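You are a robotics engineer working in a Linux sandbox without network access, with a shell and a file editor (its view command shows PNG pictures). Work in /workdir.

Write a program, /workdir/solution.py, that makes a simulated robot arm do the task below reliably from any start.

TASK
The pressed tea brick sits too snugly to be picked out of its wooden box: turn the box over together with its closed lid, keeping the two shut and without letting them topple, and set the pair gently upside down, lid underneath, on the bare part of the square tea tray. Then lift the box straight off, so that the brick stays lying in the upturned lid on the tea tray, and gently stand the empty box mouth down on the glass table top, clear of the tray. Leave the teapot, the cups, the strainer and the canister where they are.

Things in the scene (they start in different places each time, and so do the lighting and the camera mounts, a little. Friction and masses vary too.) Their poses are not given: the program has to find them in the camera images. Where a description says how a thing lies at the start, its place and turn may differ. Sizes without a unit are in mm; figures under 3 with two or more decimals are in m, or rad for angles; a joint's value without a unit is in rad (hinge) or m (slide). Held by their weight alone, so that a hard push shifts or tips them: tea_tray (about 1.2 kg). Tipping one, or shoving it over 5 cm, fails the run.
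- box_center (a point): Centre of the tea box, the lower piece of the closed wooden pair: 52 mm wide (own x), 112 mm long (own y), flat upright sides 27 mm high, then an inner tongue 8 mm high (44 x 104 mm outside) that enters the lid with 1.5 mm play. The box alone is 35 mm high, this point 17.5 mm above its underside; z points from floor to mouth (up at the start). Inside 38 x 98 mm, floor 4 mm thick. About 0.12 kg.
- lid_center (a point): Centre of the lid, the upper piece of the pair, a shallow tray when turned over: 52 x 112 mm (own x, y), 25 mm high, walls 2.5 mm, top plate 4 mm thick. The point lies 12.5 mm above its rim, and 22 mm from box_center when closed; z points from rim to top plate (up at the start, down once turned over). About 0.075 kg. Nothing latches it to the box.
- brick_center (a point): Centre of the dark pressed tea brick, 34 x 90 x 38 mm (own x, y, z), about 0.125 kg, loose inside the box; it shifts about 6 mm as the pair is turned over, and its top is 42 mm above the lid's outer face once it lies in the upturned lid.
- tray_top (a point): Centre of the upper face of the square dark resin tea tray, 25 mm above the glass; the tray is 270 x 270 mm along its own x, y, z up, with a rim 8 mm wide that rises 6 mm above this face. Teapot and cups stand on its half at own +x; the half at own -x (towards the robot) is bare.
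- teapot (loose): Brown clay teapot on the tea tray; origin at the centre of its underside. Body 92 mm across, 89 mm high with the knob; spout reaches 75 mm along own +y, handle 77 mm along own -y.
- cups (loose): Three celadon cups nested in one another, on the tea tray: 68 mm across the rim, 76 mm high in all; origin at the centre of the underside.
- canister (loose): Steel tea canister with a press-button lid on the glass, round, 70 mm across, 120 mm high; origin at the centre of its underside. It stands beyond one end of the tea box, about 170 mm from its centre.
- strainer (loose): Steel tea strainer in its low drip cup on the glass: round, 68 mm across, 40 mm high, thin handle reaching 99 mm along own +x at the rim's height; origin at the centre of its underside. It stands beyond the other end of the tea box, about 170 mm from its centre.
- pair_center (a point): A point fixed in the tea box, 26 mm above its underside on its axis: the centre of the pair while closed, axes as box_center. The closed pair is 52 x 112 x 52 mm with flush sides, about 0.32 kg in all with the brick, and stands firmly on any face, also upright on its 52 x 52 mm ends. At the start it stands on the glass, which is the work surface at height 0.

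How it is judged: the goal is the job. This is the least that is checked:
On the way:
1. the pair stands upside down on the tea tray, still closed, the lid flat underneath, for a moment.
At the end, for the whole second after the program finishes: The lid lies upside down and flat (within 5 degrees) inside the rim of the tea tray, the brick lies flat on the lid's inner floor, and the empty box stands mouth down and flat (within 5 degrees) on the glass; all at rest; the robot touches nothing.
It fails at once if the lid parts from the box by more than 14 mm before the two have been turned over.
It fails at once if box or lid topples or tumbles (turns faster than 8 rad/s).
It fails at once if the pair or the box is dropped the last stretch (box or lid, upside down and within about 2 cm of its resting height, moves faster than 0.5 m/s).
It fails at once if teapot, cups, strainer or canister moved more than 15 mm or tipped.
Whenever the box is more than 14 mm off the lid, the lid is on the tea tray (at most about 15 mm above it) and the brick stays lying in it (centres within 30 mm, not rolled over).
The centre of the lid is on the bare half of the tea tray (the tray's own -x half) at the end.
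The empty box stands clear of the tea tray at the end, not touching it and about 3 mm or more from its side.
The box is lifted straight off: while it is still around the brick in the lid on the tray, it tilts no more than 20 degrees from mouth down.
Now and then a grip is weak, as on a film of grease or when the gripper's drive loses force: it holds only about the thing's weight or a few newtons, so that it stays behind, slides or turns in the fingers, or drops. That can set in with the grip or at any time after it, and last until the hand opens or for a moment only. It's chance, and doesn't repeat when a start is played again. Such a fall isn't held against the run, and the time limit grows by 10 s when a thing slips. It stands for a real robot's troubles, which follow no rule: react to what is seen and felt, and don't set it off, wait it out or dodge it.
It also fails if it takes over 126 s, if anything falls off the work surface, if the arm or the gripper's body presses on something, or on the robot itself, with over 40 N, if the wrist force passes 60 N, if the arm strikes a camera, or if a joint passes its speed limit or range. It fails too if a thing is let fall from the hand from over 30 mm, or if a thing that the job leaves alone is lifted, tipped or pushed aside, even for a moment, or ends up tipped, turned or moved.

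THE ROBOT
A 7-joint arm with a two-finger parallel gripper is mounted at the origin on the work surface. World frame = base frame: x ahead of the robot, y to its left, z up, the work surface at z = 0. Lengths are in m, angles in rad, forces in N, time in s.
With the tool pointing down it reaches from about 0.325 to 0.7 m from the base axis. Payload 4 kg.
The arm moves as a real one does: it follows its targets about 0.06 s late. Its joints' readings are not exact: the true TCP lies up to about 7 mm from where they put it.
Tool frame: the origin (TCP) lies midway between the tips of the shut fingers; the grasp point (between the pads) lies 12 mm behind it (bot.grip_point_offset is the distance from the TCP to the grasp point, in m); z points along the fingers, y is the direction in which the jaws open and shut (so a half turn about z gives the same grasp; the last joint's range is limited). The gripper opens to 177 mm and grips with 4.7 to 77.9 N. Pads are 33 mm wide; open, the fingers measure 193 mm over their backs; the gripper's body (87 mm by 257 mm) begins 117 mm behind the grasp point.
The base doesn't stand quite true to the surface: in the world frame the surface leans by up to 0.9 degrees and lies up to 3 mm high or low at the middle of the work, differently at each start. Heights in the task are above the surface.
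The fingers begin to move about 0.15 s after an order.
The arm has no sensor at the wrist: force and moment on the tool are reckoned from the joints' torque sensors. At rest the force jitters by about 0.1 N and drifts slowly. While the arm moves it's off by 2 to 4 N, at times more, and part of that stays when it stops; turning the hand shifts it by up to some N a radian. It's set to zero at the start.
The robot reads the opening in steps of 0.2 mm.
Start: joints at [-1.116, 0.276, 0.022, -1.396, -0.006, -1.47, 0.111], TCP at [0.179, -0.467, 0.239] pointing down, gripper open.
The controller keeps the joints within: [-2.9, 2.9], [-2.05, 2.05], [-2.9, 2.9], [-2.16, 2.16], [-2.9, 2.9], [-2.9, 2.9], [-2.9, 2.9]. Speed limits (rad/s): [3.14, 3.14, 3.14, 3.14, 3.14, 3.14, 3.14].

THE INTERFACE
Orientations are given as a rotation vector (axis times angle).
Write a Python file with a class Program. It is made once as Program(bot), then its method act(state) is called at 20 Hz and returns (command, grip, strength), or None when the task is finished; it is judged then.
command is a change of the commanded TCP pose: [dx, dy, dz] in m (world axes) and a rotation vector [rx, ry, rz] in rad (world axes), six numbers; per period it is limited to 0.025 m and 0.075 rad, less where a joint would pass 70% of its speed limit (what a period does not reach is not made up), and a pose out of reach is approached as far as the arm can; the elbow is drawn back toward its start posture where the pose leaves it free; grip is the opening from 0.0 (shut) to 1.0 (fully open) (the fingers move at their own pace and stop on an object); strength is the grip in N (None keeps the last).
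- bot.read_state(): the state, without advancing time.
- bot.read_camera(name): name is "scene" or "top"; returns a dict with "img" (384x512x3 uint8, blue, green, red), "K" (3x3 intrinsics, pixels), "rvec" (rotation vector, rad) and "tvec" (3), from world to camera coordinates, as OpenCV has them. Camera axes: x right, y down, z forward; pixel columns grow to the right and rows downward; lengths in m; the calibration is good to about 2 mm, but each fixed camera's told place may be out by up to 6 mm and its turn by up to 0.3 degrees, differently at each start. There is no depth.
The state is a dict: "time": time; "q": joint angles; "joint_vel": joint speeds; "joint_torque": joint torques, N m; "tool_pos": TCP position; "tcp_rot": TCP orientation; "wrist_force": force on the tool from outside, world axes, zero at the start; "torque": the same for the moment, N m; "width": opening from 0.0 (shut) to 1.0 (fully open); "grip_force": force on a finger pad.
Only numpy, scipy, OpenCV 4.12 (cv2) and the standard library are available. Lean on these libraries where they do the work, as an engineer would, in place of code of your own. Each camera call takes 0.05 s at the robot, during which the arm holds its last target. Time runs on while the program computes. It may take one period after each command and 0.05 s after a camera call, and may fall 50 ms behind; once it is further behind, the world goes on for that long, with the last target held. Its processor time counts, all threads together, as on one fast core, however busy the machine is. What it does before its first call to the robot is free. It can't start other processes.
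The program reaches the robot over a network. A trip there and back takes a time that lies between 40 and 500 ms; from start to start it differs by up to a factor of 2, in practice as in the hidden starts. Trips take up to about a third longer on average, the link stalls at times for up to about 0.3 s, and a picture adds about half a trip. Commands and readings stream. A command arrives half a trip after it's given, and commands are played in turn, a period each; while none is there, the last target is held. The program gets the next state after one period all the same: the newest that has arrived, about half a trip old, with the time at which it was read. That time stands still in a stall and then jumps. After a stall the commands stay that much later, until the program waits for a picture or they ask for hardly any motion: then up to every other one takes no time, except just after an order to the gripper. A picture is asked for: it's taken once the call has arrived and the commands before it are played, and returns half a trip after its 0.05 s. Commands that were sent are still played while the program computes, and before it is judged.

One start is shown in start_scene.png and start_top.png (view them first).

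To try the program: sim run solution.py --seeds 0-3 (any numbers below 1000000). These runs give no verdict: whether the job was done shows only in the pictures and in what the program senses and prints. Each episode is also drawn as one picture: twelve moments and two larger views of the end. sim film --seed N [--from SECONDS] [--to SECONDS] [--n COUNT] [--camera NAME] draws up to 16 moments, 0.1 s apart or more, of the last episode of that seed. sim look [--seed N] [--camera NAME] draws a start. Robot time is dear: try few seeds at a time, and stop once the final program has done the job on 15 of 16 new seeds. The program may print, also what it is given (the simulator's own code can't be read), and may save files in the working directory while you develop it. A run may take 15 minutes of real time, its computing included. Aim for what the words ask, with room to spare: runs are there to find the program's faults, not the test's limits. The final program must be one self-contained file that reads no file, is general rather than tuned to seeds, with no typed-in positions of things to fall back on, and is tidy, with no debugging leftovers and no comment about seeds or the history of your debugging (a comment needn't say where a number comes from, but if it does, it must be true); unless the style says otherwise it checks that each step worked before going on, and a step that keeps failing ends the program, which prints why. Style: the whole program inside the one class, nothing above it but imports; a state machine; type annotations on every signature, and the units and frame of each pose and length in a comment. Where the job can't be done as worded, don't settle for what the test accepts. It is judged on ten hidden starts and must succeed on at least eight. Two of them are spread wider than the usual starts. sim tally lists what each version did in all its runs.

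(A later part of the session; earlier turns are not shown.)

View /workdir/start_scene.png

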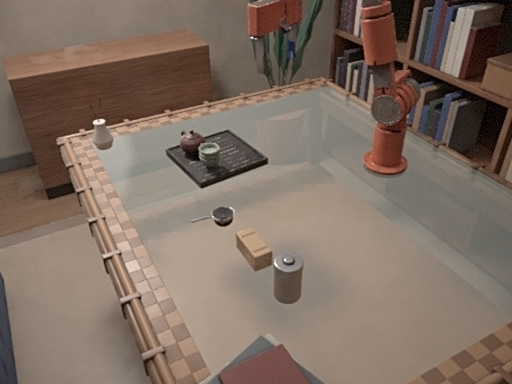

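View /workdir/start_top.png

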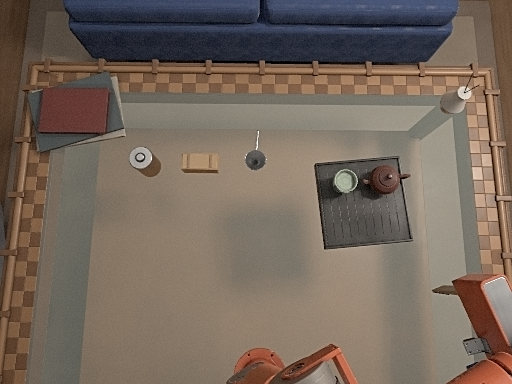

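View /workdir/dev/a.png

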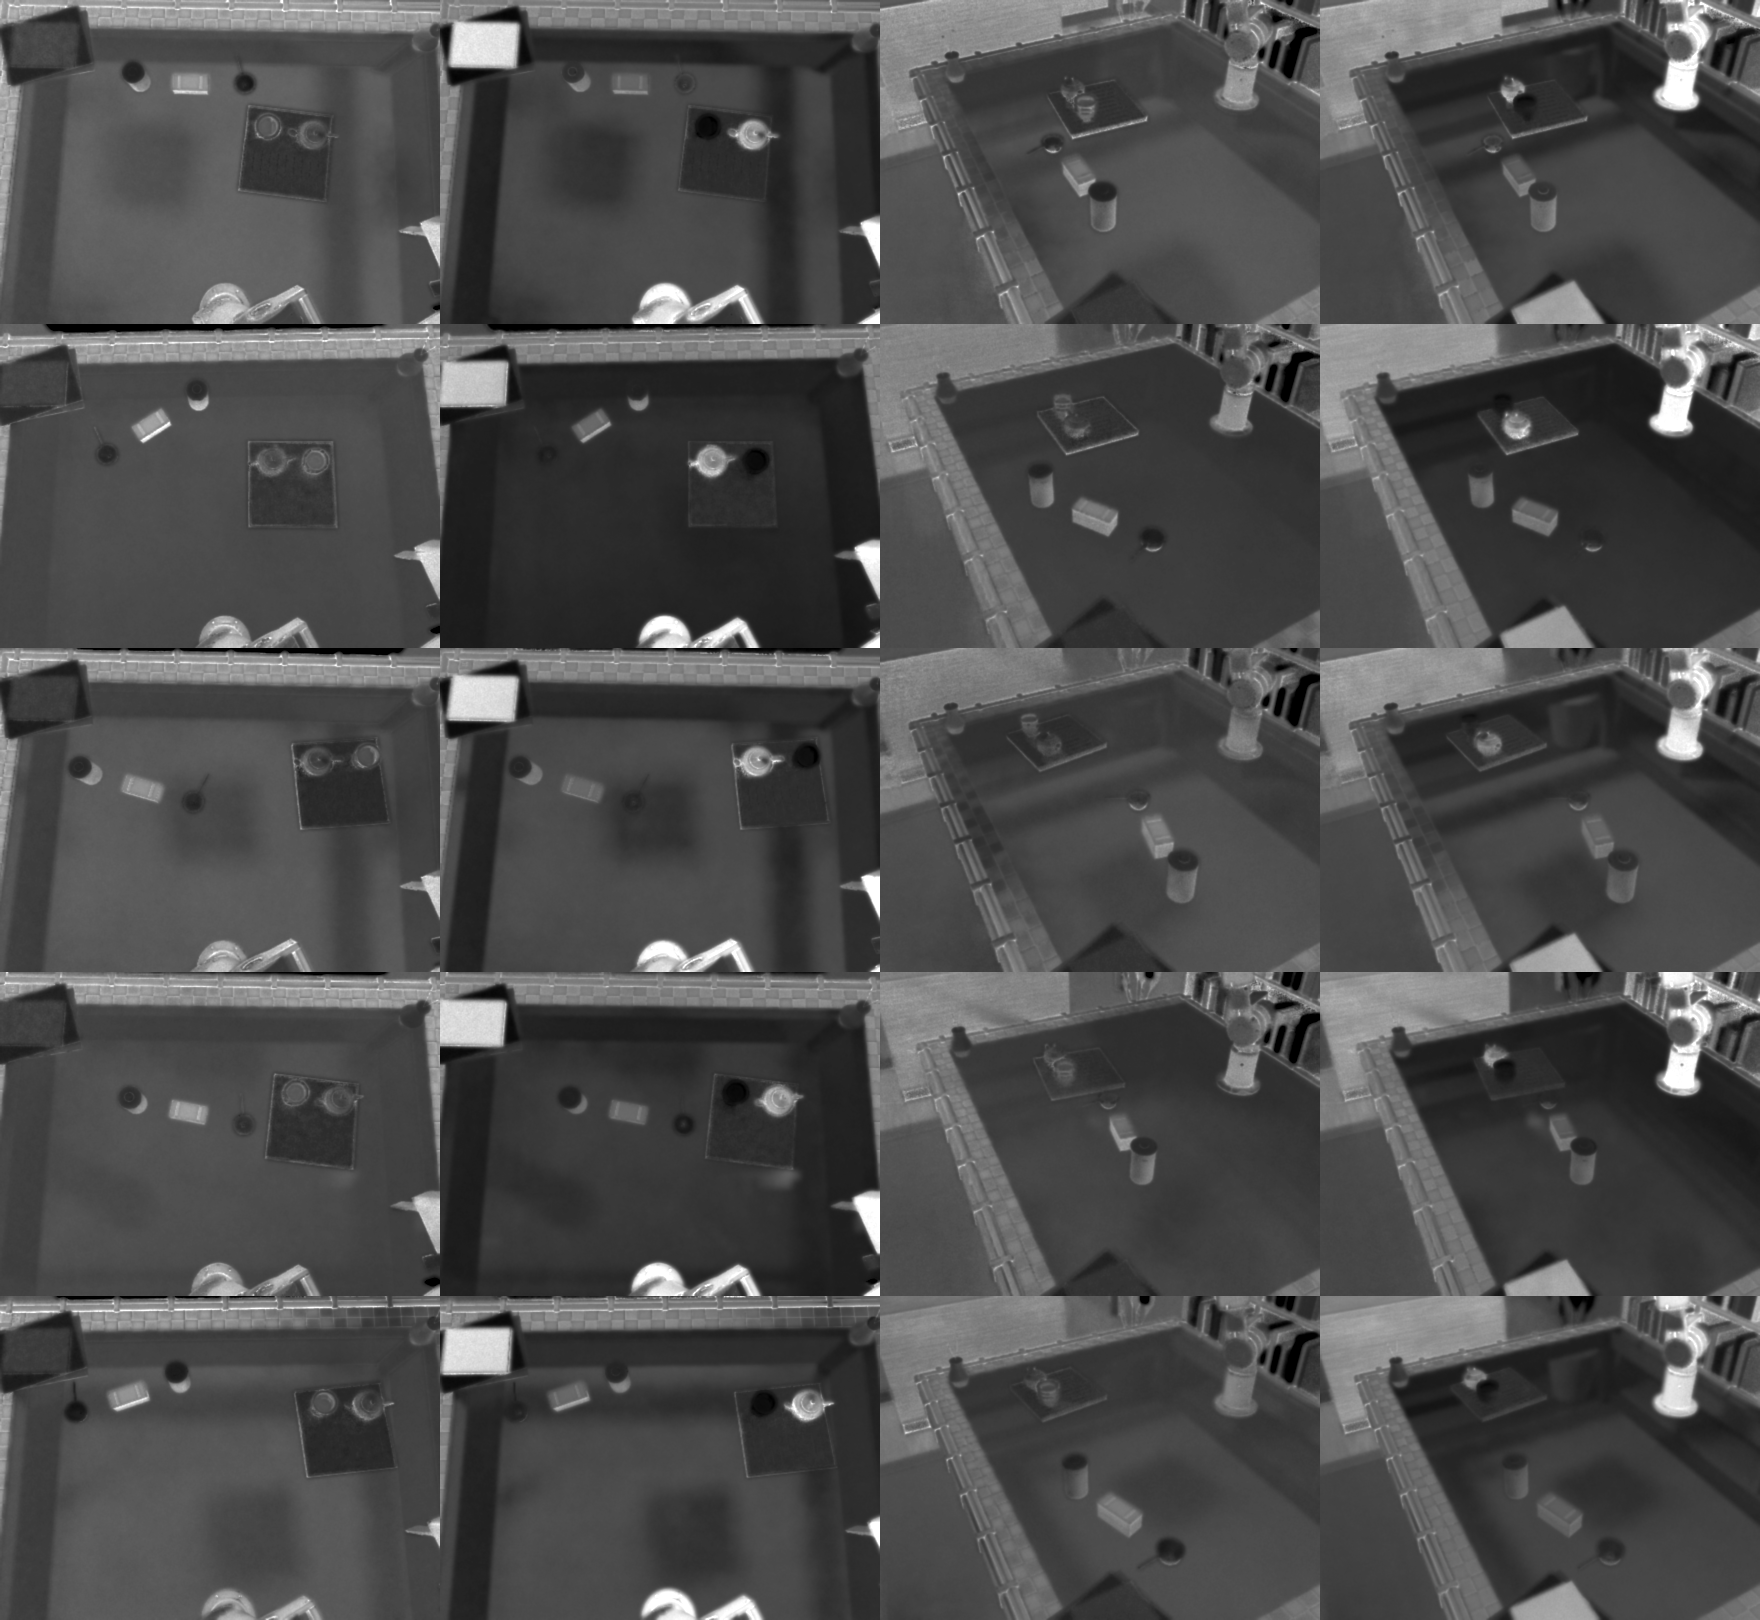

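```bash
cd /workdir && cat > dev/vis.py <<'EOF'
import pickle,glob,cv2,numpy as np,time
from scipy.optimize import minimize
from scipy.ndimage import map_coordinates
np.set_printoptions(precision=3,suppress=True,linewidth=200)
RES=.004; X0,Y0=0.1,-0.64; NX,NY=180,320
class View:
    def __init__(s,c):
        Rm=cv2.Rodrigues(np.array(c['rvec'],float))[0]; s.P=c['K']@np.c_[Rm,c['tvec']]; s.eye=-Rm.T@c['tvec']; s.img=c['img']
        L=np.log(cv2.GaussianBlur(c['img'].astype(np.float32),(0,0),.6)+12)
        y=L[...,1]-L[...,0]; r=L[...,2]-L[...,1]; s.lum=L.mean(2)
        y=y-np.median(s.plan(y,0)); s.red=r-np.median(s.plan(r,0)); s.y=y
        s.wood=np.clip((y-.02)/.12,0,1)*np.clip((.38-s.red)/.08,0,1)
        s.dark=np.clip((np.median(s.plan(s.lum,0))-s.lum-.1)/.4,0,1)
    def px(s,p):
        h=p@s.P[:,:3].T+s.P[:,3]; return h[...,:2]/h[...,2:]
    def plan(s,m,z):
        H=s.P@np.array([[0,RES,X0],[RES,0,Y0],[0,0,z],[0,0,1]])
        return cv2.warpPerspective(m,H,(NY,NX),flags=cv2.INTER_LINEAR|cv2.WARP_INVERSE_MAP)
def corners(p,size,z):
    c,sn=np.cos(p[2]),np.sin(p[2]); u=np.array([[a,b,k] for a in(-.5,.5) for b in(-.5,.5) for k in(0,1)])*size
    return u@np.array([[c,sn,0],[-sn,c,0],[0,0,1]])+[p[0],p[1],z]
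def samp(m,px): return map_coordinates(m,[px[...,1],px[...,0]],order=1,mode='nearest')
def contrast(v,m,p,size,z,d=(0.7,1.5)):
    h=cv2.convexHull(v.px(corners(p,size,z)).astype(np.float32))[:,0].astype(float); e=np.roll(h,-1,0)-h; l=np.linalg.norm(e,axis=1)
    n=np.c_[e[:,1],-e[:,0]]/l[:,None]; pts=h[:,None]+e[:,None]*((np.arange(24)+.5)/24)[None,:,None]
    off=np.array(d)[:,None,None,None]*n[None,:,None]
    return ((samp(m,pts-off)-samp(m,pts+off)).mean((0,2))*l).sum()/l.sum()
def coarse(v,m,size,z,angles):
    pl=v.plan(m,z+size[2]*.75); best=(-9,)
    k=int(np.hypot(*size[:2])/2/RES)+6; g=np.mgrid[-k:k+1,-k:k+1]*RES
    for a in angles:
        u=np.abs(g[0]*np.cos(a)+g[1]*np.sin(a))-size[0]/2; w=np.abs(-g[0]*np.sin(a)+g[1]*np.cos(a))-size[1]/2
        d=np.maximum(u,w); i=(d<0); o=(d>.006)&(d<.02)
        r=cv2.filter2D(pl,-1,(i/i.sum()-o/o.sum()).astype(np.float32),borderType=cv2.BORDER_REPLICATE)
        _,s,_,(c,rw)=cv2.minMaxLoc(r)
        if s>best[0]: best=(s,np.array([X0+rw*RES,Y0+c*RES,a]))
    return best
def fit(v,m,p,size,z):
    sc=np.array([.004,.004,.008/size[1]])
    for d in ((1.5,3),(.7,1.5)):
        o=minimize(lambda x:-contrast(v,m,p+x*sc,size,z,d),np.zeros(3),method='Nelder-Mead',options=dict(initial_simplex=np.r_[np.zeros((1,3)),np.eye(3)],xatol=.03,fatol=1e-3))
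        p=p+o.x*sc
    return p,-o.fun
def ring(v,c,r,z):
    g=np.mgrid[-.05:.0501:.0025,-.05:.0501:.0025].reshape(2,-1).T+c; a=np.linspace(0,2*np.pi,32,endpoint=False); u=np.c_[np.cos(a),np.sin(a)]
    f=lambda rr: v.px(np.dstack([g[:,None]+u*rr,np.full((len(g),32),z)]))
    i,o=f(r-.005),f(r+.005)
    s=np.sqrt(np.abs(samp(v.lum,i)-samp(v.lum,o))+3*np.abs(samp(v.y,i)-samp(v.y,o))).mean(1)
    return g[s.argmax()],s.max()
if __name__=='__main__':
  D=[pickle.load(open(f,'rb')) for f in sorted(glob.glob('dev/starts/*.pkl'))]; out=[]
  PAIR=np.array([.052,.112,.052]);TRAY=np.array([.27,.27,.031])
  for k,d in enumerate(D):
    t=time.process_time()
    v=View(d['top']); w=View(d['scene'])
    s,p=coarse(v,v.wood,PAIR,0,np.radians(np.arange(-90,90,10))); p,c=fit(v,v.wood,p,PAIR,0)
    p2,c2=fit(w,w.wood,p,PAIR,0)
    st,q=coarse(v,v.dark,TRAY,0,np.radians(np.arange(-45,45,6))); q,cq=fit(v,v.dark,q,TRAY,0)
    ax=np.array([-np.sin(p[2]),np.cos(p[2])]); s_=''
    for e in(1,-1):
        for r,z in((.035,.115),(.034,.04)):
            cc,sc=ring(v,p[:2]+e*.17*ax,r,z); dd=cc-p[:2]; s_+=' | %.0f %.0f %.2f'%(dd@ax*1e3,(dd[0]*ax[1]-dd[1]*ax[0])*1e3,sc)
    print(k+1,p,'%.2f %.2f'%(s,c),((p2-p)*[1e3,1e3,57.3]).round(1),'%.2f'%c2,'tray',q,'%.2f %.2f'%(st,cq),s_,'%.2f'%(time.process_time()-t))
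    im=cv2.resize(v.img,None,fx=5,fy=5,interpolation=cv2.INTER_CUBIC)
    for pp,sz in((p,PAIR),(q,TRAY)):
        cv2.polylines(im,[np.round(cv2.convexHull(v.px(corners(pp,sz,0)).astype(np.float32))*5+2).astype(np.int32)],True,(0,255,0))
    out.append(cv2.getRectSubPix(im,(280,220),tuple(v.px(np.r_[p[:2],.03])*5)))
  cv2.imwrite('dev/a.png',np.vstack([np.hstack(out[i:i+6]) for i in range(0,24,6)]))
EOF
OMP_NUM_THREADS=1 python3 dev/vis.py
```

View /workdir/dev/a.png

```text
1 [ 0.681  0.122 -0.004] 0.75 0.52 [-1.5 -0.8 -0.3] 0.39 tray [ 0.47  -0.182 -0.105] 0.83 0.79  | 142 -17 0.67 | 158 0 0.76 | -168 -18 0.65 | -172 3 0.79 0.43
2 [ 0.642 -0.221 -0.244] 0.81 0.61 [-6.1 14.3 -1.5] 0.28 tray [ 0.618  0.232 -0.135] 0.91 0.89  | 174 -16 0.63 | 173 2 0.82 | -147 -32 0.80 | -168 -11 0.83 0.36
3 [0.648 0.226 0.568] 0.88 0.75 [ 9.1 -3.2 -0.4] 0.50 tray [ 0.456 -0.206 -0.025] 0.94 0.83  | 149 -28 0.61 | 162 -2 0.80 | -160 -35 0.81 | -167 -19 0.86 0.34
4 [ 0.621 -0.305 -0.101] 0.83 0.63 [ -1.2 -13.3  -2.6] 0.26 tray [ 0.602  0.231 -0.103] 0.88 0.74  | 183 -21 0.66 | 174 -5 0.82 | -133 -31 0.88 | -157 -16 0.93 0.34
5 [ 0.667 -0.269 -0.019] 0.71 0.57 [ 4.2 -2.8 -3.7] 0.37 tray [ 0.594  0.156 -0.049] 0.88 0.85  | 175 -15 0.52 | 168 3 0.63 | -167 7 0.85 | -197 28 0.90 0.33
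6 [ 0.558  0.12  -0.372] 0.93 0.57 [ -2.9 -14.4   1. ] 0.13 tray [ 0.529 -0.271 -0.138] 0.91 0.66  | 139 -4 0.72 | 158 5 0.71 | -181 -7 0.72 | -176 5 0.98 0.33
7 [ 0.512  0.26  -0.254] 0.79 0.51 [-7.3 -3.7 -0.7] 0.38 tray [ 0.547 -0.34   0.093] 0.65 0.56  | 134 -9 0.72 | 165 -1 0.73 | -171 -2 0.54 | -164 4 0.72 0.32
8 [ 0.516 -0.314 -0.047] 0.77 0.59 [  8.4  -4.5 -14.3] 0.27 tray [ 0.614  0.24  -0.041] 0.90 0.82  | 162 -2 0.73 | 170 -7 0.73 | -128 -9 0.63 | -165 2 0.74 0.41
9 [ 0.692  0.146 -0.205] 0.83 0.57 [-9.7  4.5 -0.9] 0.38 tray [ 0.541 -0.283  0.124] 0.85 0.80  | 140 -19 0.50 | 163 4 0.59 | -166 -6 0.67 | -164 14 0.71 0.36
10 [ 0.632 -0.309 -0.511] 0.80 0.58 [0.3 0.6 2.9] 0.21 tray [0.514 0.116 0.098] 0.88 0.88  | 162 -10 0.62 | 162 10 0.76 | -141 -39 0.86 | -183 13 0.95 0.30
11 [ 0.52   0.097 -0.186] 0.94 0.63 [-0.2 -3.8 -0.9] 0.41 tray [ 0.498 -0.286 -0.12 ] 0.92 0.86  | 147 -16 0.66 | 162 -4 0.71 | -168 -16 0.53 | -174 -7 0.70 0.37
12 [ 0.631 -0.256 -0.498] 0.80 0.57 [ 4.8 -7.   2.1] 0.31 tray [ 0.613  0.145 -0.107] 0.88 0.83  | 167 -21 0.53 | 172 4 0.60 | -170 6 0.79 | -186 29 0.82 0.35
13 [ 0.592  0.236 -0.418] 0.84 0.54 [-11.5 -11.2   0.3] 0.22 tray [ 0.662 -0.268 -0.15 ] 0.88 0.77  | 168 1 0.72 | 198 7 0.78 | -177 3 0.50 | -170 6 0.64 0.27
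14 [0.668 0.122 0.326] 0.88 0.50 [ 2.3 -2.1 -2.7] 0.28 tray [ 0.515 -0.17   0.067] 0.89 0.85  | 152 -25 0.64 | 162 -8 0.62 | -157 -14 0.58 | -171 10 0.71 0.32
15 [ 0.527 -0.251 -0.603] 0.81 0.59 [-0.3  7.   4.1] 0.38 tray [ 0.547  0.109 -0.045] 0.91 0.87  | 165 -12 0.49 | 167 8 0.62 | -162 -2 0.72 | -181 20 0.78 0.33
16 [0.678 0.081 0.03 ] 0.88 0.59 [ 2.7 13.5 -1.4] 0.42 tray [ 0.454 -0.147  0.105] 0.90 0.92  | 153 -16 0.70 | 165 -0 0.75 | -167 -22 0.57 | -172 -3 0.74 0.32
17 [ 0.528 -0.218  0.017] 0.81 0.62 [13.9 -7.3 -2. ] 0.46 tray [0.572 0.234 0.032] 0.88 0.83  | 173 -20 0.64 | 168 -0 0.63 | -147 -25 0.52 | -172 -8 0.64 0.31
18 [ 0.668  0.217 -0.222] 0.74 0.60 [ -9.4 -10.1  -1.2] 0.47 tray [ 0.551 -0.307  0.016] 0.72 0.62  | 137 -21 0.52 | 163 2 0.60 | -167 2 0.68 | -158 18 0.74 0.34
19 [ 0.688  0.12  -0.717] 0.83 0.58 [-4.  -2.2  0.8] 0.39 tray [ 0.489 -0.256  0.023] 0.87 0.74  | 134 -22 0.53 | 167 -11 0.61 | -172 2 0.66 | -160 11 0.71 0.30
20 [0.623 0.213 0.202] 0.82 0.55 [-2.7 -4.3 -2.1] 0.51 tray [ 0.619 -0.332  0.143] 0.68 0.77  | 169 5 0.78 | 188 27 0.83 | -173 -21 0.53 | -174 -6 0.64 0.35
21 [ 0.598 -0.222 -0.341] 0.76 0.59 [-6.7  3.7  3.4] 0.14 tray [ 0.542  0.147 -0.12 ] 0.85 0.89  | 166 -20 0.70 | 165 23 0.73 | -145 -12 0.56 | -167 9 0.68 0.38
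22 [0.647 0.298 0.329] 0.81 0.58 [-5.3  7.7 -1.7] 0.38 tray [ 0.537 -0.363  0.096] 0.78 0.74  | 141 -23 0.53 | 162 -0 0.55 | -164 -32 0.68 | -164 -17 0.71 0.32
23 [ 0.673 -0.241 -0.385] 0.75 0.57 [-14.4 -11.   -0.4] 0.30 tray [ 0.529  0.209 -0.091] 0.89 0.85  | 161 -29 0.63 | 168 -5 0.76 | -167 1 1.03 | -186 28 1.04 0.29
24 [0.691 0.165 0.061] 0.78 0.54 [  0.6 -16.   -1.5] 0.44 tray [ 0.477 -0.302 -0.125] 0.67 0.56  | 157 2 0.70 | 176 25 0.73 | -176 -33 0.56 | -175 -8 0.70 0.31
```

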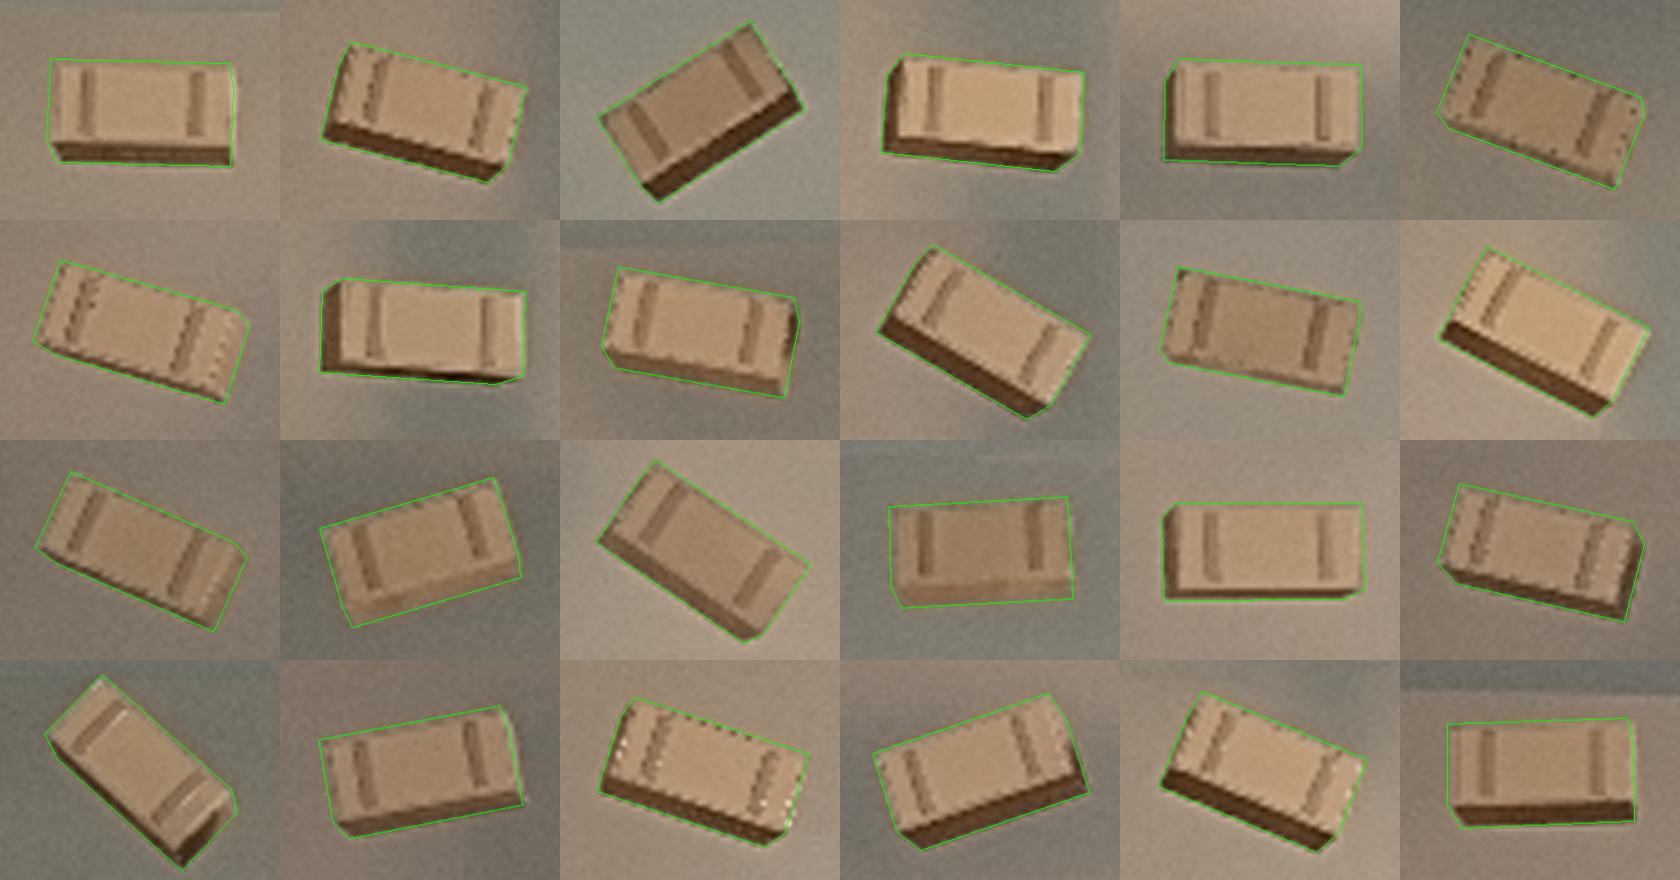

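```bash
cd /workdir && cat > dev/vis2.py <<'EOF'
import sys; sys.path.insert(0,'dev')
from vis import *
from scipy.optimize import least_squares
from scipy.special import expit
BAND=(.030,.038,.022)
def faces(v,p,size,z):
    c,s=np.cos(p[2]),np.sin(p[2]); A=np.array([[c,s,0],[-s,c,0],[0,0,1.]]); mid=np.array([p[0],p[1],z+size[2]/2]); h=size/2
    out={}
    for name,n,a,b,sg in (('top',2,1,0,1),('+x',0,1,2,1),('-x',0,1,2,-1),('+y',1,0,2,1),('-y',1,0,2,-1)):
        o=mid+sg*h[n]*A[n]
        out[name]=(o,A[a],A[b],h[a],h[b],sg*A[n]@(v.eye-o)>0)
    return out
SQ=np.array([[-1,-1],[1,-1],[1,1],[-1,1.]])
def cover(q,pix):
    e=np.roll(q,-1,0)-q; n=np.c_[e[:,1],-e[:,0]]/np.linalg.norm(e,axis=1)[:,None]
    n*=np.sign(((q.mean(0)-q)*n).sum())
    s=expit((pix@n.T-(q*n).sum(1))/.3)
    return np.clip(s[:,0]+s[:,2]-1,0,1)*np.clip(s[:,1]+s[:,3]-1,0,1)
def rfit(v,p,size,z,band=BAND,fix=False):
    m=np.zeros(v.img.shape[:2],np.uint8); cv2.fillConvexPoly(m,np.round(cv2.convexHull(v.px(corners(p,size,z)).astype(np.float32))).astype(np.int32),1)
    m=cv2.dilate(m,np.ones((9,9),np.uint8)); r,c=np.nonzero(m); pix=np.c_[c,r].astype(float); uv=(pix-pix.mean(0))/20
    I=cv2.GaussianBlur(v.img.astype(np.float32),(0,0),.6)[r,c]@np.array([[.33,-2,0],[.33,2,-2],[.33,0,2]])
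    vis=[k for k,f in faces(v,p,size,z).items() if f[5]]
    def model(x):
        F=faces(v,x,size,z); cols=[];bands=[]
        for k in vis:
            o,a,b,ha,hb,_=F[k]; cols.append(cover(v.px(o+(SQ*[ha,hb])@np.array([a,b])),pix))
            if 'y' not in k: bands.append(sum(cover(v.px(o+(SQ*[(band[1]-band[0])/2,band[2]]+[sg*(band[0]+band[1])/2,0])@np.array([a,b])),pix) for sg in(1,-1)))
        bg=1-sum(cols); A=np.column_stack(cols+bands+[bg,bg*uv[:,0],bg*uv[:,1]])
        co=np.linalg.solve(A.T@A+1e-3*np.eye(A.shape[1]),A.T@I); return (A@co-I).ravel(),co
    if not fix: p=least_squares(lambda x:model(x)[0],p,x_scale=[.001,.001,.02],loss='soft_l1',f_scale=6,xtol=1e-4,ftol=1e-4,max_nfev=20).x
    res,co=model(p); ks=[k for k in vis if 'y' not in k]
    return p,res.std(),{k:round(float(-co[len(vis)+i,0]/co[i,0]),2) for i,k in enumerate(ks)}
if __name__=='__main__':
  D=[pickle.load(open(f,'rb')) for f in sorted(glob.glob('dev/starts/*.pkl'))]; out=[];prof=[]
  PAIR=np.array([.052,.112,.052])
  for k,d in enumerate(D):
    v=View(d['top']); w=View(d['scene'])
    s,p0=coarse(v,v.wood,PAIR,0,np.radians(np.arange(-90,90,10))); p1,c=fit(v,v.wood,p0,PAIR,0)
    t=time.process_time()
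    p,e,b=rfit(v,p0,PAIR,0);p,e,b=rfit(v,p,PAIR,0); t=time.process_time()-t
    p2,_=fit(w,w.wood,p,PAIR,0); p2,e2,b2=rfit(w,p2,PAIR,0)
    print(k+1,p,((p1-p)*[1e3,1e3,57.3]).round(1),'%.1f'%e,b,((p2-p)*[1e3,1e3,57.3]).round(1),'%.1f'%e2,b2,'%.2f'%t)
    o,a,b,*_=faces(v,p,PAIR,0)['top']; g=np.mgrid[-.035:.035:.0005,-.065:.065:.0005]; prof.append(samp(v.lum,v.px(o+g[0][...,None]*b+g[1][...,None]*a)))
    im=cv2.resize(v.img,None,fx=5,fy=5,interpolation=cv2.INTER_CUBIC)
    cv2.polylines(im,[np.round(cv2.convexHull(v.px(corners(p,PAIR,0)).astype(np.float32))*5+2).astype(np.int32)],True,(0,255,0))
    out.append(cv2.getRectSubPix(im,(280,220),tuple(v.px(np.r_[p[:2],.03])*5)))
  cv2.imwrite('dev/a.png',np.vstack([np.hstack(out[i:i+6]) for i in range(0,24,6)]))
  m=np.mean(prof,0); print(np.c_[np.arange(-65,65,2),m[50:90,::4].mean(0)].T); print(np.c_[np.arange(-35,35,2),(m[::4,60]+m[::4,200])/2-m[::4,130]].T)
EOF
OMP_NUM_THREADS=1 python3 dev/vis2.py
```

View /workdir/dev/a.png

```text
1 [ 0.68   0.12  -0.015] [0.5 2.  0.6] 3.6 {'top': 0.22, '-x': -0.01} [0.4 2.9 1. ] 13.7 {'top': 0.08, '+x': 0.05} 0.07
2 [ 0.642 -0.221 -0.25 ] [0.1 0.3 0.4] 4.5 {'top': 0.22, '-x': 0.04} [-4.3 19.7 -0.2] 12.7 {'top': 0.03, '+x': -1.8} 0.07
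3 [0.648 0.226 0.571] [-0.4 -0.4 -0.2] 4.4 {'top': 0.22, '-x': 0.07} [ 9.8 -1.5  0.4] 4.9 {'top': 0.19, '+x': 0.02} 0.06
4 [ 0.621 -0.305 -0.099] [ 0.3  0.  -0.1] 5.3 {'top': 0.21, '-x': -0.03} [ 2.  -7.  -0.8] 10.8 {'top': 0.06, '+x': 0.39} 0.08
5 [ 0.666 -0.268 -0.023] [ 1.2 -1.6  0.2] 3.7 {'top': 0.2, '-x': -0.07} [7.7 0.1 0.5] 9.0 {'top': 0.17, '+x': 0.03} 0.08
6 [ 0.558  0.119 -0.367] [ 0.7  1.  -0.3] 3.8 {'top': 0.22, '-x': -0.08} [4.3 6.7 3.5] 17.9 {'top': -0.15, '+x': -0.21} 0.08
7 [ 0.513  0.259 -0.248] [-1.   0.1 -0.3] 3.6 {'top': 0.2, '-x': -0.05} [-7.1 -2.2 -0.3] 5.4 {'top': 0.19, '+x': 0.07} 0.07
8 [ 0.516 -0.314 -0.05 ] [-0.1  0.3  0.2] 5.4 {'top': 0.19, '-x': -0.07} [ 2.2  0.4 -1.5] 13.4 {'top': 0.15, '+x': -0.01} 0.07
9 [ 0.691  0.146 -0.204] [ 1.2 -0.  -0.1] 4.6 {'top': 0.21, '-x': 0.01} [-7.2  8.2 -0.6] 8.9 {'top': 0.08, '+x': 0.03} 0.08
10 [ 0.632 -0.31  -0.52 ] [0.3 0.4 0.5] 4.6 {'top': 0.19, '-x': -0.0} [3.5 8.2 1.4] 10.5 {'top': 0.09, '-x': 0.0} 0.08
11 [ 0.52   0.097 -0.188] [0.  0.1 0.1] 3.7 {'top': 0.24, '-x': 0.02} [ 1.3 -1.7 -2.1] 16.3 {'top': 0.12, '+x': 0.0} 0.06
12 [ 0.631 -0.256 -0.507] [0.1 0.2 0.5] 5.2 {'top': 0.21, '-x': 0.09} [ 6.1 -2.6  1. ] 12.2 {'top': 0.05, '-x': 0.21} 0.07
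13 [ 0.593  0.235 -0.423] [-0.7  0.9  0.3] 3.2 {'top': 0.2, '-x': -0.2} [-0.3 22.   5.3] 21.6 {'top': 0.34, '+x': 0.3} 0.13
14 [0.666 0.121 0.322] [1.5 1.1 0.2] 4.2 {'top': 0.22, '-x': 0.04} [ 5.   2.2 -1.1] 3.9 {'top': 0.06, '+x': 0.03} 0.12
15 [ 0.527 -0.251 -0.604] [-0.2  0.1  0.1] 3.0 {'top': 0.19, '-x': 0.01} [ 3.3 14.   1.4] 12.7 {'top': 0.04, '-x': -0.07} 0.07
16 [0.677 0.08  0.03 ] [1.  0.8 0. ] 4.3 {'top': 0.2, '-x': -0.03} [ 5.1 16.4 -1.4] 12.8 {'top': 0.13, '+x': 0.06} 0.15
17 [ 0.528 -0.219  0.017] [-0.8  0.4  0. ] 3.4 {'top': 0.16, '-x': 0.03} [14.6 -4.   0.3] 12.1 {'top': 0.15, '+x': 0.04} 0.09
18 [ 0.668  0.216 -0.223] [0.7 0.8 0.1] 3.4 {'top': 0.2, '-x': -0.03} [-7.6 -7.2 -0.5] 6.0 {'top': 0.14, '+x': 0.12} 0.07
19 [ 0.687  0.12  -0.724] [0.2 0.1 0.4] 5.0 {'top': 0.19, '-x': 0.04} [-2.8  1.1  0.7] 6.4 {'top': 0.12, '-x': 0.09} 0.07
20 [0.622 0.211 0.189] [0.6 2.1 0.8] 3.6 {'top': 0.22, '-x': 0.0} [-1.  -0.5 -0.6] 3.5 {'top': 0.16, '+x': 0.06} 0.06
21 [ 0.599 -0.222 -0.338] [-0.3  0.1 -0.2] 3.6 {'top': 0.2, '-x': -0.02} [-12.2 -24.5   2.6] 20.5 {'top': -0.17, '+x': -0.21} 0.06
22 [0.647 0.298 0.33 ] [ 0.1  0.3 -0. ] 4.8 {'top': 0.19, '-x': 0.02} [-3.7 10.4 -0.4] 3.4 {'top': 0.17, '+x': 0.02} 0.11
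23 [ 0.673 -0.242 -0.393] [0.5 0.1 0.4] 4.5 {'top': 0.2, '-x': -0.01} [-8.4  4.2  0.4] 10.0 {'top': 0.11, '-x': -2.69} 0.08
24 [0.69  0.163 0.055] [0.4 2.3 0.3] 3.7 {'top': 0.19, '-x': -0.0} [  2.3 -11.4  -0.7] 9.8 {'top': 0.15, '+x': 0.06} 0.07
[[-65.    -63.    -61.    -59.    -57.    -55.    -53.    -51.    -49.    -47.    -45.    -43.    -41.    -39.    -37.    -35.    -33.    -31.    -29.    -27.    -25.    -23.    -21.    -19.
  -17.    -15.    -13.    -11.     -9.     -7.     -5.     -3.     -1.      1.      3.      5.      7.      9.     11.     13.     15.     17.     19.     21.     23.     25.     27.     29.
   31.     33.     35.     37.     39.     41.     43.     45.     47.     49.     51.     53.     55.     57.     59.     61.     63.   ]
 [  4.885   4.864   4.857   4.879   4.938   4.986   5.018   5.023   5.015   5.01    5.011   5.011   4.996   4.946   4.879   4.825   4.795   4.798   4.883   4.966   5.002   5.005   5.      4.996
    4.993   4.991   4.991   4.99    4.99    4.989   4.988   4.988   4.989   4.988   4.988   4.988   4.987   4.987   4.986   4.986   4.985   4.986   4.988   4.991   4.995   4.997   4.983   4.936
    4.87    4.814   4.782   4.783   4.863   4.952   4.994   5.004   5.002   4.99    4.949   4.902   4.856   4.804   4.791   4.807   4.841]]
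[[-35.    -33.    -31.    -29.    -27.    -25.    -23.    -21.    -19.    -17.    -15.    -13.    -11.     -9.     -7.     -5.     -3.     -1.      1.      3.      5.      7.      9.     11.
   13.     15.     17.     19.     21.     23.     25.     27.     29.     31.     33.   ]
 [  0.011   0.005  -0.001   0.009   0.003  -0.009  -0.042  -0.114  -0.176  -0.195  -0.192  -0.183  -0.181  -0.183  -0.185  -0.184  -0.184  -0.183  -0.184  -0.185  -0.187  -0.187  -0.187  -0.187
   -0.189  -0.191  -0.187  -0.167  -0.104  -0.035  -0.004   0.009   0.011   0.009   0.007]]
```

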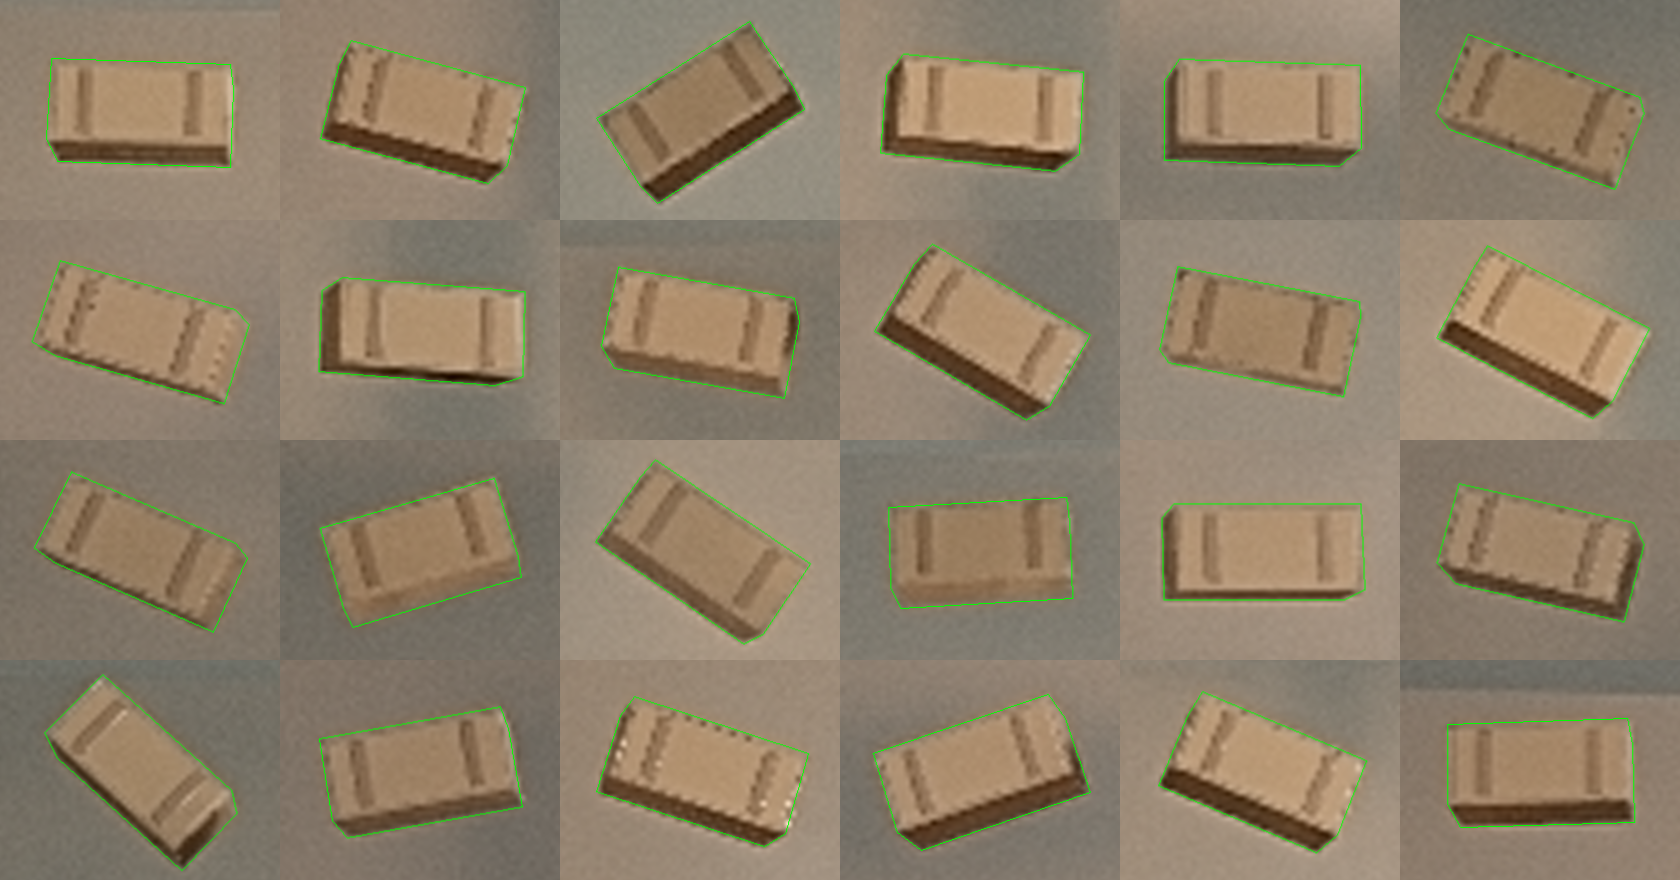

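```bash
cd /workdir && cat > dev/exp.py <<'EOF'
import sys,time; sys.path.insert(0,'/workdir/dev')
from vis2 import *
from scipy.spatial.transform import Rotation as R
PAIR=np.array([.052,.112,.052]);TRAY=np.array([.27,.27,.031])
def rot(p): return R.from_euler('ZYX',[p[3],p[4],np.pi])
def tcp(p): return p[:3]+rot(p).apply([0,0,.0115])
def low(t): return .0115*np.cos(t)+.0165*abs(np.sin(t))
def sm(u): u=np.clip(u,0,1); return u*u*(3-2*u)
class Program:
    def __init__(s,bot): s.bot=bot; s.g=s.run(); s.log=[]; s.imgs=[]; s.open=1.; s.F=35.; s.tag=''
    def act(s,st):
        s.st=st; o=next(s.g,None); s.log.append((st,o,s.p.copy(),s.tag))
        if o is None: pickle.dump((s.log,s.imgs),open('/workdir/dev/exp_%d.pkl'%time.time(),'wb'))
        return o
    def cmd(s,p):
        c=np.r_[tcp(p)-tcp(s.p),(rot(p)*rot(s.p).inv()).as_rotvec()]; s.p=np.array(p); return c,s.open,s.F
    def err(s): return np.r_[tcp(s.p)-s.st['tool_pos'],(rot(s.p)*R.from_rotvec(s.st['tcp_rot']).inv()).as_rotvec()]
    def settle(s):
        t0=s.st['time']
        while True:
            e=s.err(); still=np.abs(s.st['joint_vel']).max()<.04
            if not still: t0=s.st['time']
            if still and np.linalg.norm(e[:3])<.0015 and np.linalg.norm(e[3:])<.007: return
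            if s.st['time']-t0>.6:
                print('correct',e); 
                for i in range(5): yield e/5,s.open,s.F
                t0=s.st['time']+.3
            yield s.cmd(s.p)
    def move(s,p,v=.3,w=1.1):
        p0=s.p.copy(); d=np.array(p)-p0; T=max(.3,1.5*np.linalg.norm(d[:3])/v,1.5*np.linalg.norm(d[3:])/w); n=int(T*20)+1
        for i in range(1,n+1): yield s.cmd(p0+d*sm(i/n))
    def wait(s,n):
        for i in range(n): yield s.cmd(s.p)
    def touch(s,tag):
        yield from s.settle(); yield from s.wait(3); s.tag='touch '+tag
        f0=s.st['wrist_force'][2]; t=s.st['time']; e0=s.err()[2]
        while s.st['wrist_force'][2]-f0<6:
            yield s.cmd(s.p-[0,0,.0004*(s.err()[2]-e0>-.0025),0,0])
        z=s.st['tool_pos'][2]+.0115*np.cos(s.p[4])
        yield from s.wait(12)
        print(tag,'touch z-low %.4f'%(z-low(s.p[4])),'z %.4f'%z,'F',s.st['wrist_force'][2]-f0,'err',s.err()[2]*1e3,'T',s.st['time']-t); s.tag=''
        return z
    def jaw(s,w,F=None,sp=.06):
        w0=s.open; n=int(abs(w/.177-w0)*.177/sp*20)+1; s.tag='jaw'
        if F: s.F=F
        for i in range(1,n+1): s.open=w0+(w/.177-w0)*i/n; yield s.cmd(s.p)
        yield from s.wait(12); print('width %.1f force %.1f'%(s.st['width']*177,s.st['grip_force'])); s.tag=''
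    def snap(s):
        d={n:s.bot.read_camera(n) for n in('top','scene')}; d['p']=s.p.copy(); s.imgs.append(d); return View(d['top'])
    def find(s,z=0):
        v=s.snap(); sc,p=coarse(v,v.wood,PAIR,z,np.radians(np.arange(-90,90,10))); p,e,b=rfit(v,p,PAIR,z);p,e,b=rfit(v,p,PAIR,z); print(s.st['time'],'seen',p,e,b); return v,p
    def away(s,c):
        yield from s.move(np.r_[s.p[:2],.16,s.p[3:]]); az=np.arctan2(c[1],c[0])-.8
        yield from s.move([.42*np.cos(az),.42*np.sin(az),.18,az+1.,0]); yield from s.settle()
    def pick(s,c,yaw,tilt,w,rise,z0=0):
        s.open=(w+.036)/.177
        yield from s.move([*c,.16,yaw,tilt]); yield from s.settle(); yield from s.move([*c,z0+low(tilt)+.012,yaw,tilt],.2)
        z=yield from s.touch('tips'); yield from s.move([*c,z+rise,yaw,tilt]); yield from s.jaw(w-.015,35.); return z-low(tilt)
    def put(s,z,w):
        yield from s.move(np.r_[s.p[:2],z+.007,s.p[3:]],.08); zz=yield from s.touch('load'); print('load diff',(zz-z)*1e3)
        yield from s.move(np.r_[s.p[:2],zz+.0003,s.p[3:]]); yield from s.jaw(w+.036)
    def run(s):
        r=R.from_rotvec(s.st['tcp_rot']).as_matrix(); s.p=np.r_[s.st['tool_pos']+[0,0,.0115],np.arctan2(r[1,0],r[0,0]),0]
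        v,p=s.find(); _,q=coarse(v,v.dark,TRAY,0,np.radians(np.arange(-45,45,6))); q,_=fit(v,v.dark,q,TRAY,0)
        az=np.sign(p[1])*.3; spot=.39*np.array([np.cos(az),np.sin(az)])
        yield from s.move([.42,-.2,.2,0,0])
        yaw=p[2]-np.pi/2
        fl=yield from s.pick(p[:2],yaw,0,.052,.006); z=s.p[2]
        yield from s.move(s.p+[0,0,.014,0,0]); yield from s.move([*spot,z+.014,az,0],.15); yield from s.put(z,.052)
        yield from s.away(spot); v,p=s.find(); bias=spot-p[:2]; print('spot',spot,az,'bias',bias)
        for k in range(2):
            yaw=(p[2]-az)%np.pi+az; h=np.array([np.cos(yaw),np.sin(yaw)]); t=-np.pi/4
            c=p[:2]+h*(h@bias)
            fl=yield from s.pick(c-h*.003,yaw,t,.112,.008); z=s.p[2]
            yield from s.move(s.p+[0,0,.02,0,0]); yield from s.move([*(c+h*.003),z+.02,yaw,-t],.1,.9); yield from s.put(z,.112)
            yield from s.away(spot); v,p=s.find()
        yaw=(p[2]-az)%np.pi+az; h=np.array([np.cos(yaw),np.sin(yaw)]);c=p[:2]+bias
        fl=yield from s.pick(c,yaw,0,.112,.005); z=s.p[2]
        goal=q[:2]+bias-.065*np.array([np.cos(q[2]),np.sin(q[2])])
        yield from s.move(s.p+[0,0,.055,0,0],.15); s.snap(); yield from s.move([*goal,z+.055,q[2],0],.15); yield from s.put(z+.025,.112)
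        yield from s.away(goal); v,p=s.find(.025)
        fl=yield from s.pick(goal,q[2],0,.112,.031,.025); z=s.p[2]
        yield from s.move(s.p+[0,0,.042,0,0],.06); s.snap(); yield from s.move([*spot,z+.042,az,0],.15); yield from s.put(z-.025-.017,.112)
        yield from s.away(goal if goal[1]<spot[1] else spot); s.snap()
EOF
time sim run dev/exp.py --seeds 2
```

```text
seed 2: stopped at 126.01 s: out of time (126.01 s, 0.23 s of it while the program computed)
  peaks (forces smoothed over 0.04 s; joint_speed as a share of its limit): {'wrist_N': 31.59, 'joint_speed': 0.52}
  printed:
    0.0 seen [ 0.642 -0.221 -0.25 ] 4.504762297859312 {'top': 0.22, '-x': 0.04}
    correct [ 0.002  0.002 -0.003 -0.    -0.     0.006]
    tips touch z-low -0.0035 z 0.0080 F 11.295430271844698 err -2.378797451482782 T 3.933399999999999
    width 51.8 force 34.9
    load touch z-low 0.0041 z 0.0156 F 22.294891965801646 err -1.9405328867490996 T 2.066700000000001
    load diff 1.6864205021535437
    width 87.8 force 0.0
    29.5333 seen [ 0.371 -0.117  1.267] 3.5205401042989517 {'top': 0.22, '+x': -0.07}
    spot [ 0.373 -0.115] -0.3 bias [0.001 0.001]
    tips touch z-low -0.0046 z 0.0152 F 9.832208723546987 err -1.4614799976011943 T 3.625
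    width 111.6 force 35.0
    load touch z-low 0.0020 z 0.0218 F 15.792607384129852 err -3.284436631775193 T 2.683399999999999
    load diff -1.335588440770464
    width 146.5 force 0.0
    55.5333 seen [ 0.375 -0.118  1.259] 3.074749043402981 {'top': 0.0, '+x': 0.02}
    tips touch z-low -0.0049 z 0.0149 F 10.062975024534493 err -2.608905909805963 T 3.75
    width 111.6 force 35.0
    load touch z-low 0.0020 z 0.0218 F 13.99727137120155 err -2.410400659433598 T 2.174999999999997
    load diff -1.1527130662445304
    width 147.8 force 0.0
    78.4 seen [ 0.378 -0.117  1.249] 5.53562794460472 {'top': 0.04, '+x': -0.0}
    tips touch z-low -0.0024 z 0.0091 F 31.423639742728362 err -2.8255215412470593 T 3.0082999999999913
    width 111.6 force 34.9
    load touch z-low 0.0327 z 0.0442 F 10.644119219114472 err -2.383069361714795 T 1.4832999999999998
    load diff 5.090641391483644
    width 147.1 force 0.0
    103.0083 seen [ 0.561  0.238 -0.135] 6.345689892708635 {'top': 0.08, '-x': 0.04}
    tips touch z-low 0.0271 z 0.0386 F 11.61206835436148 err -2.836120868673273 T 2.533299999999997
    width 111.8 force 34.9
    load touch z-low 0.0126 z 0.0241 F 26.71027767606554 err -2.469357819280123 T 2.5416000000000025
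    load diff -3.4856372398046274
    width 148.0 force 0.0
seed 2 drawn, picture: /workdir/pics/film_26_2.png
1 run

real	2m56.187s
user	0m0.037s
sys	0m0.024s
```

View /workdir/pics/film_26_2.png

```bash
cd /workdir; ls dev
```

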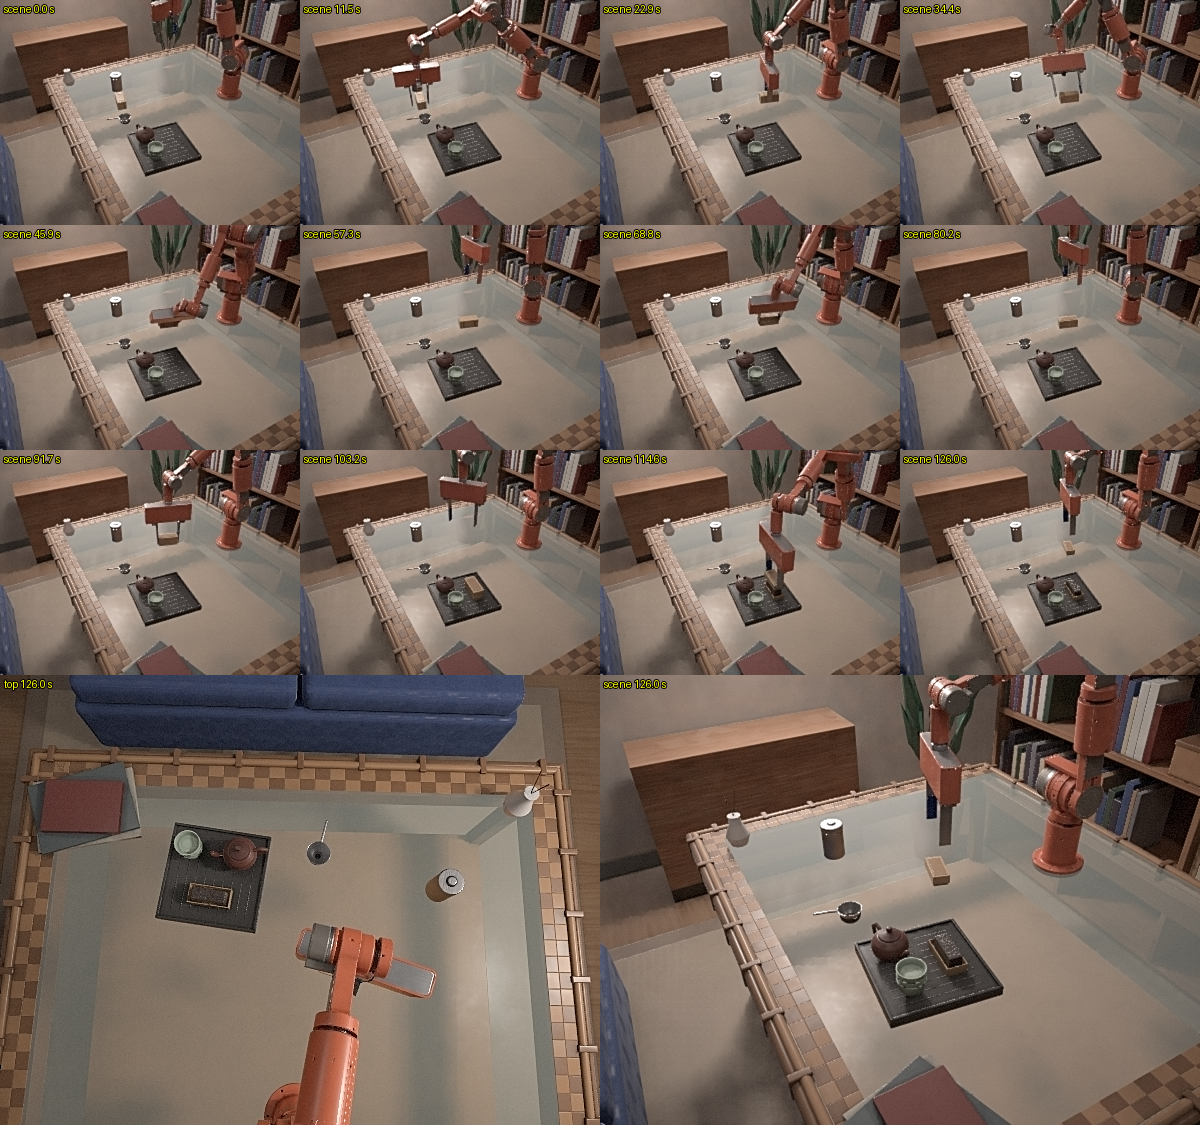

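```text
a.png
an1.py
exp.py
f.py
fk.py
m.py
probe1.pkl
probe1.py
scene.png
snap.py
starts
top.png
vis.py
vis2.py
z.py
```

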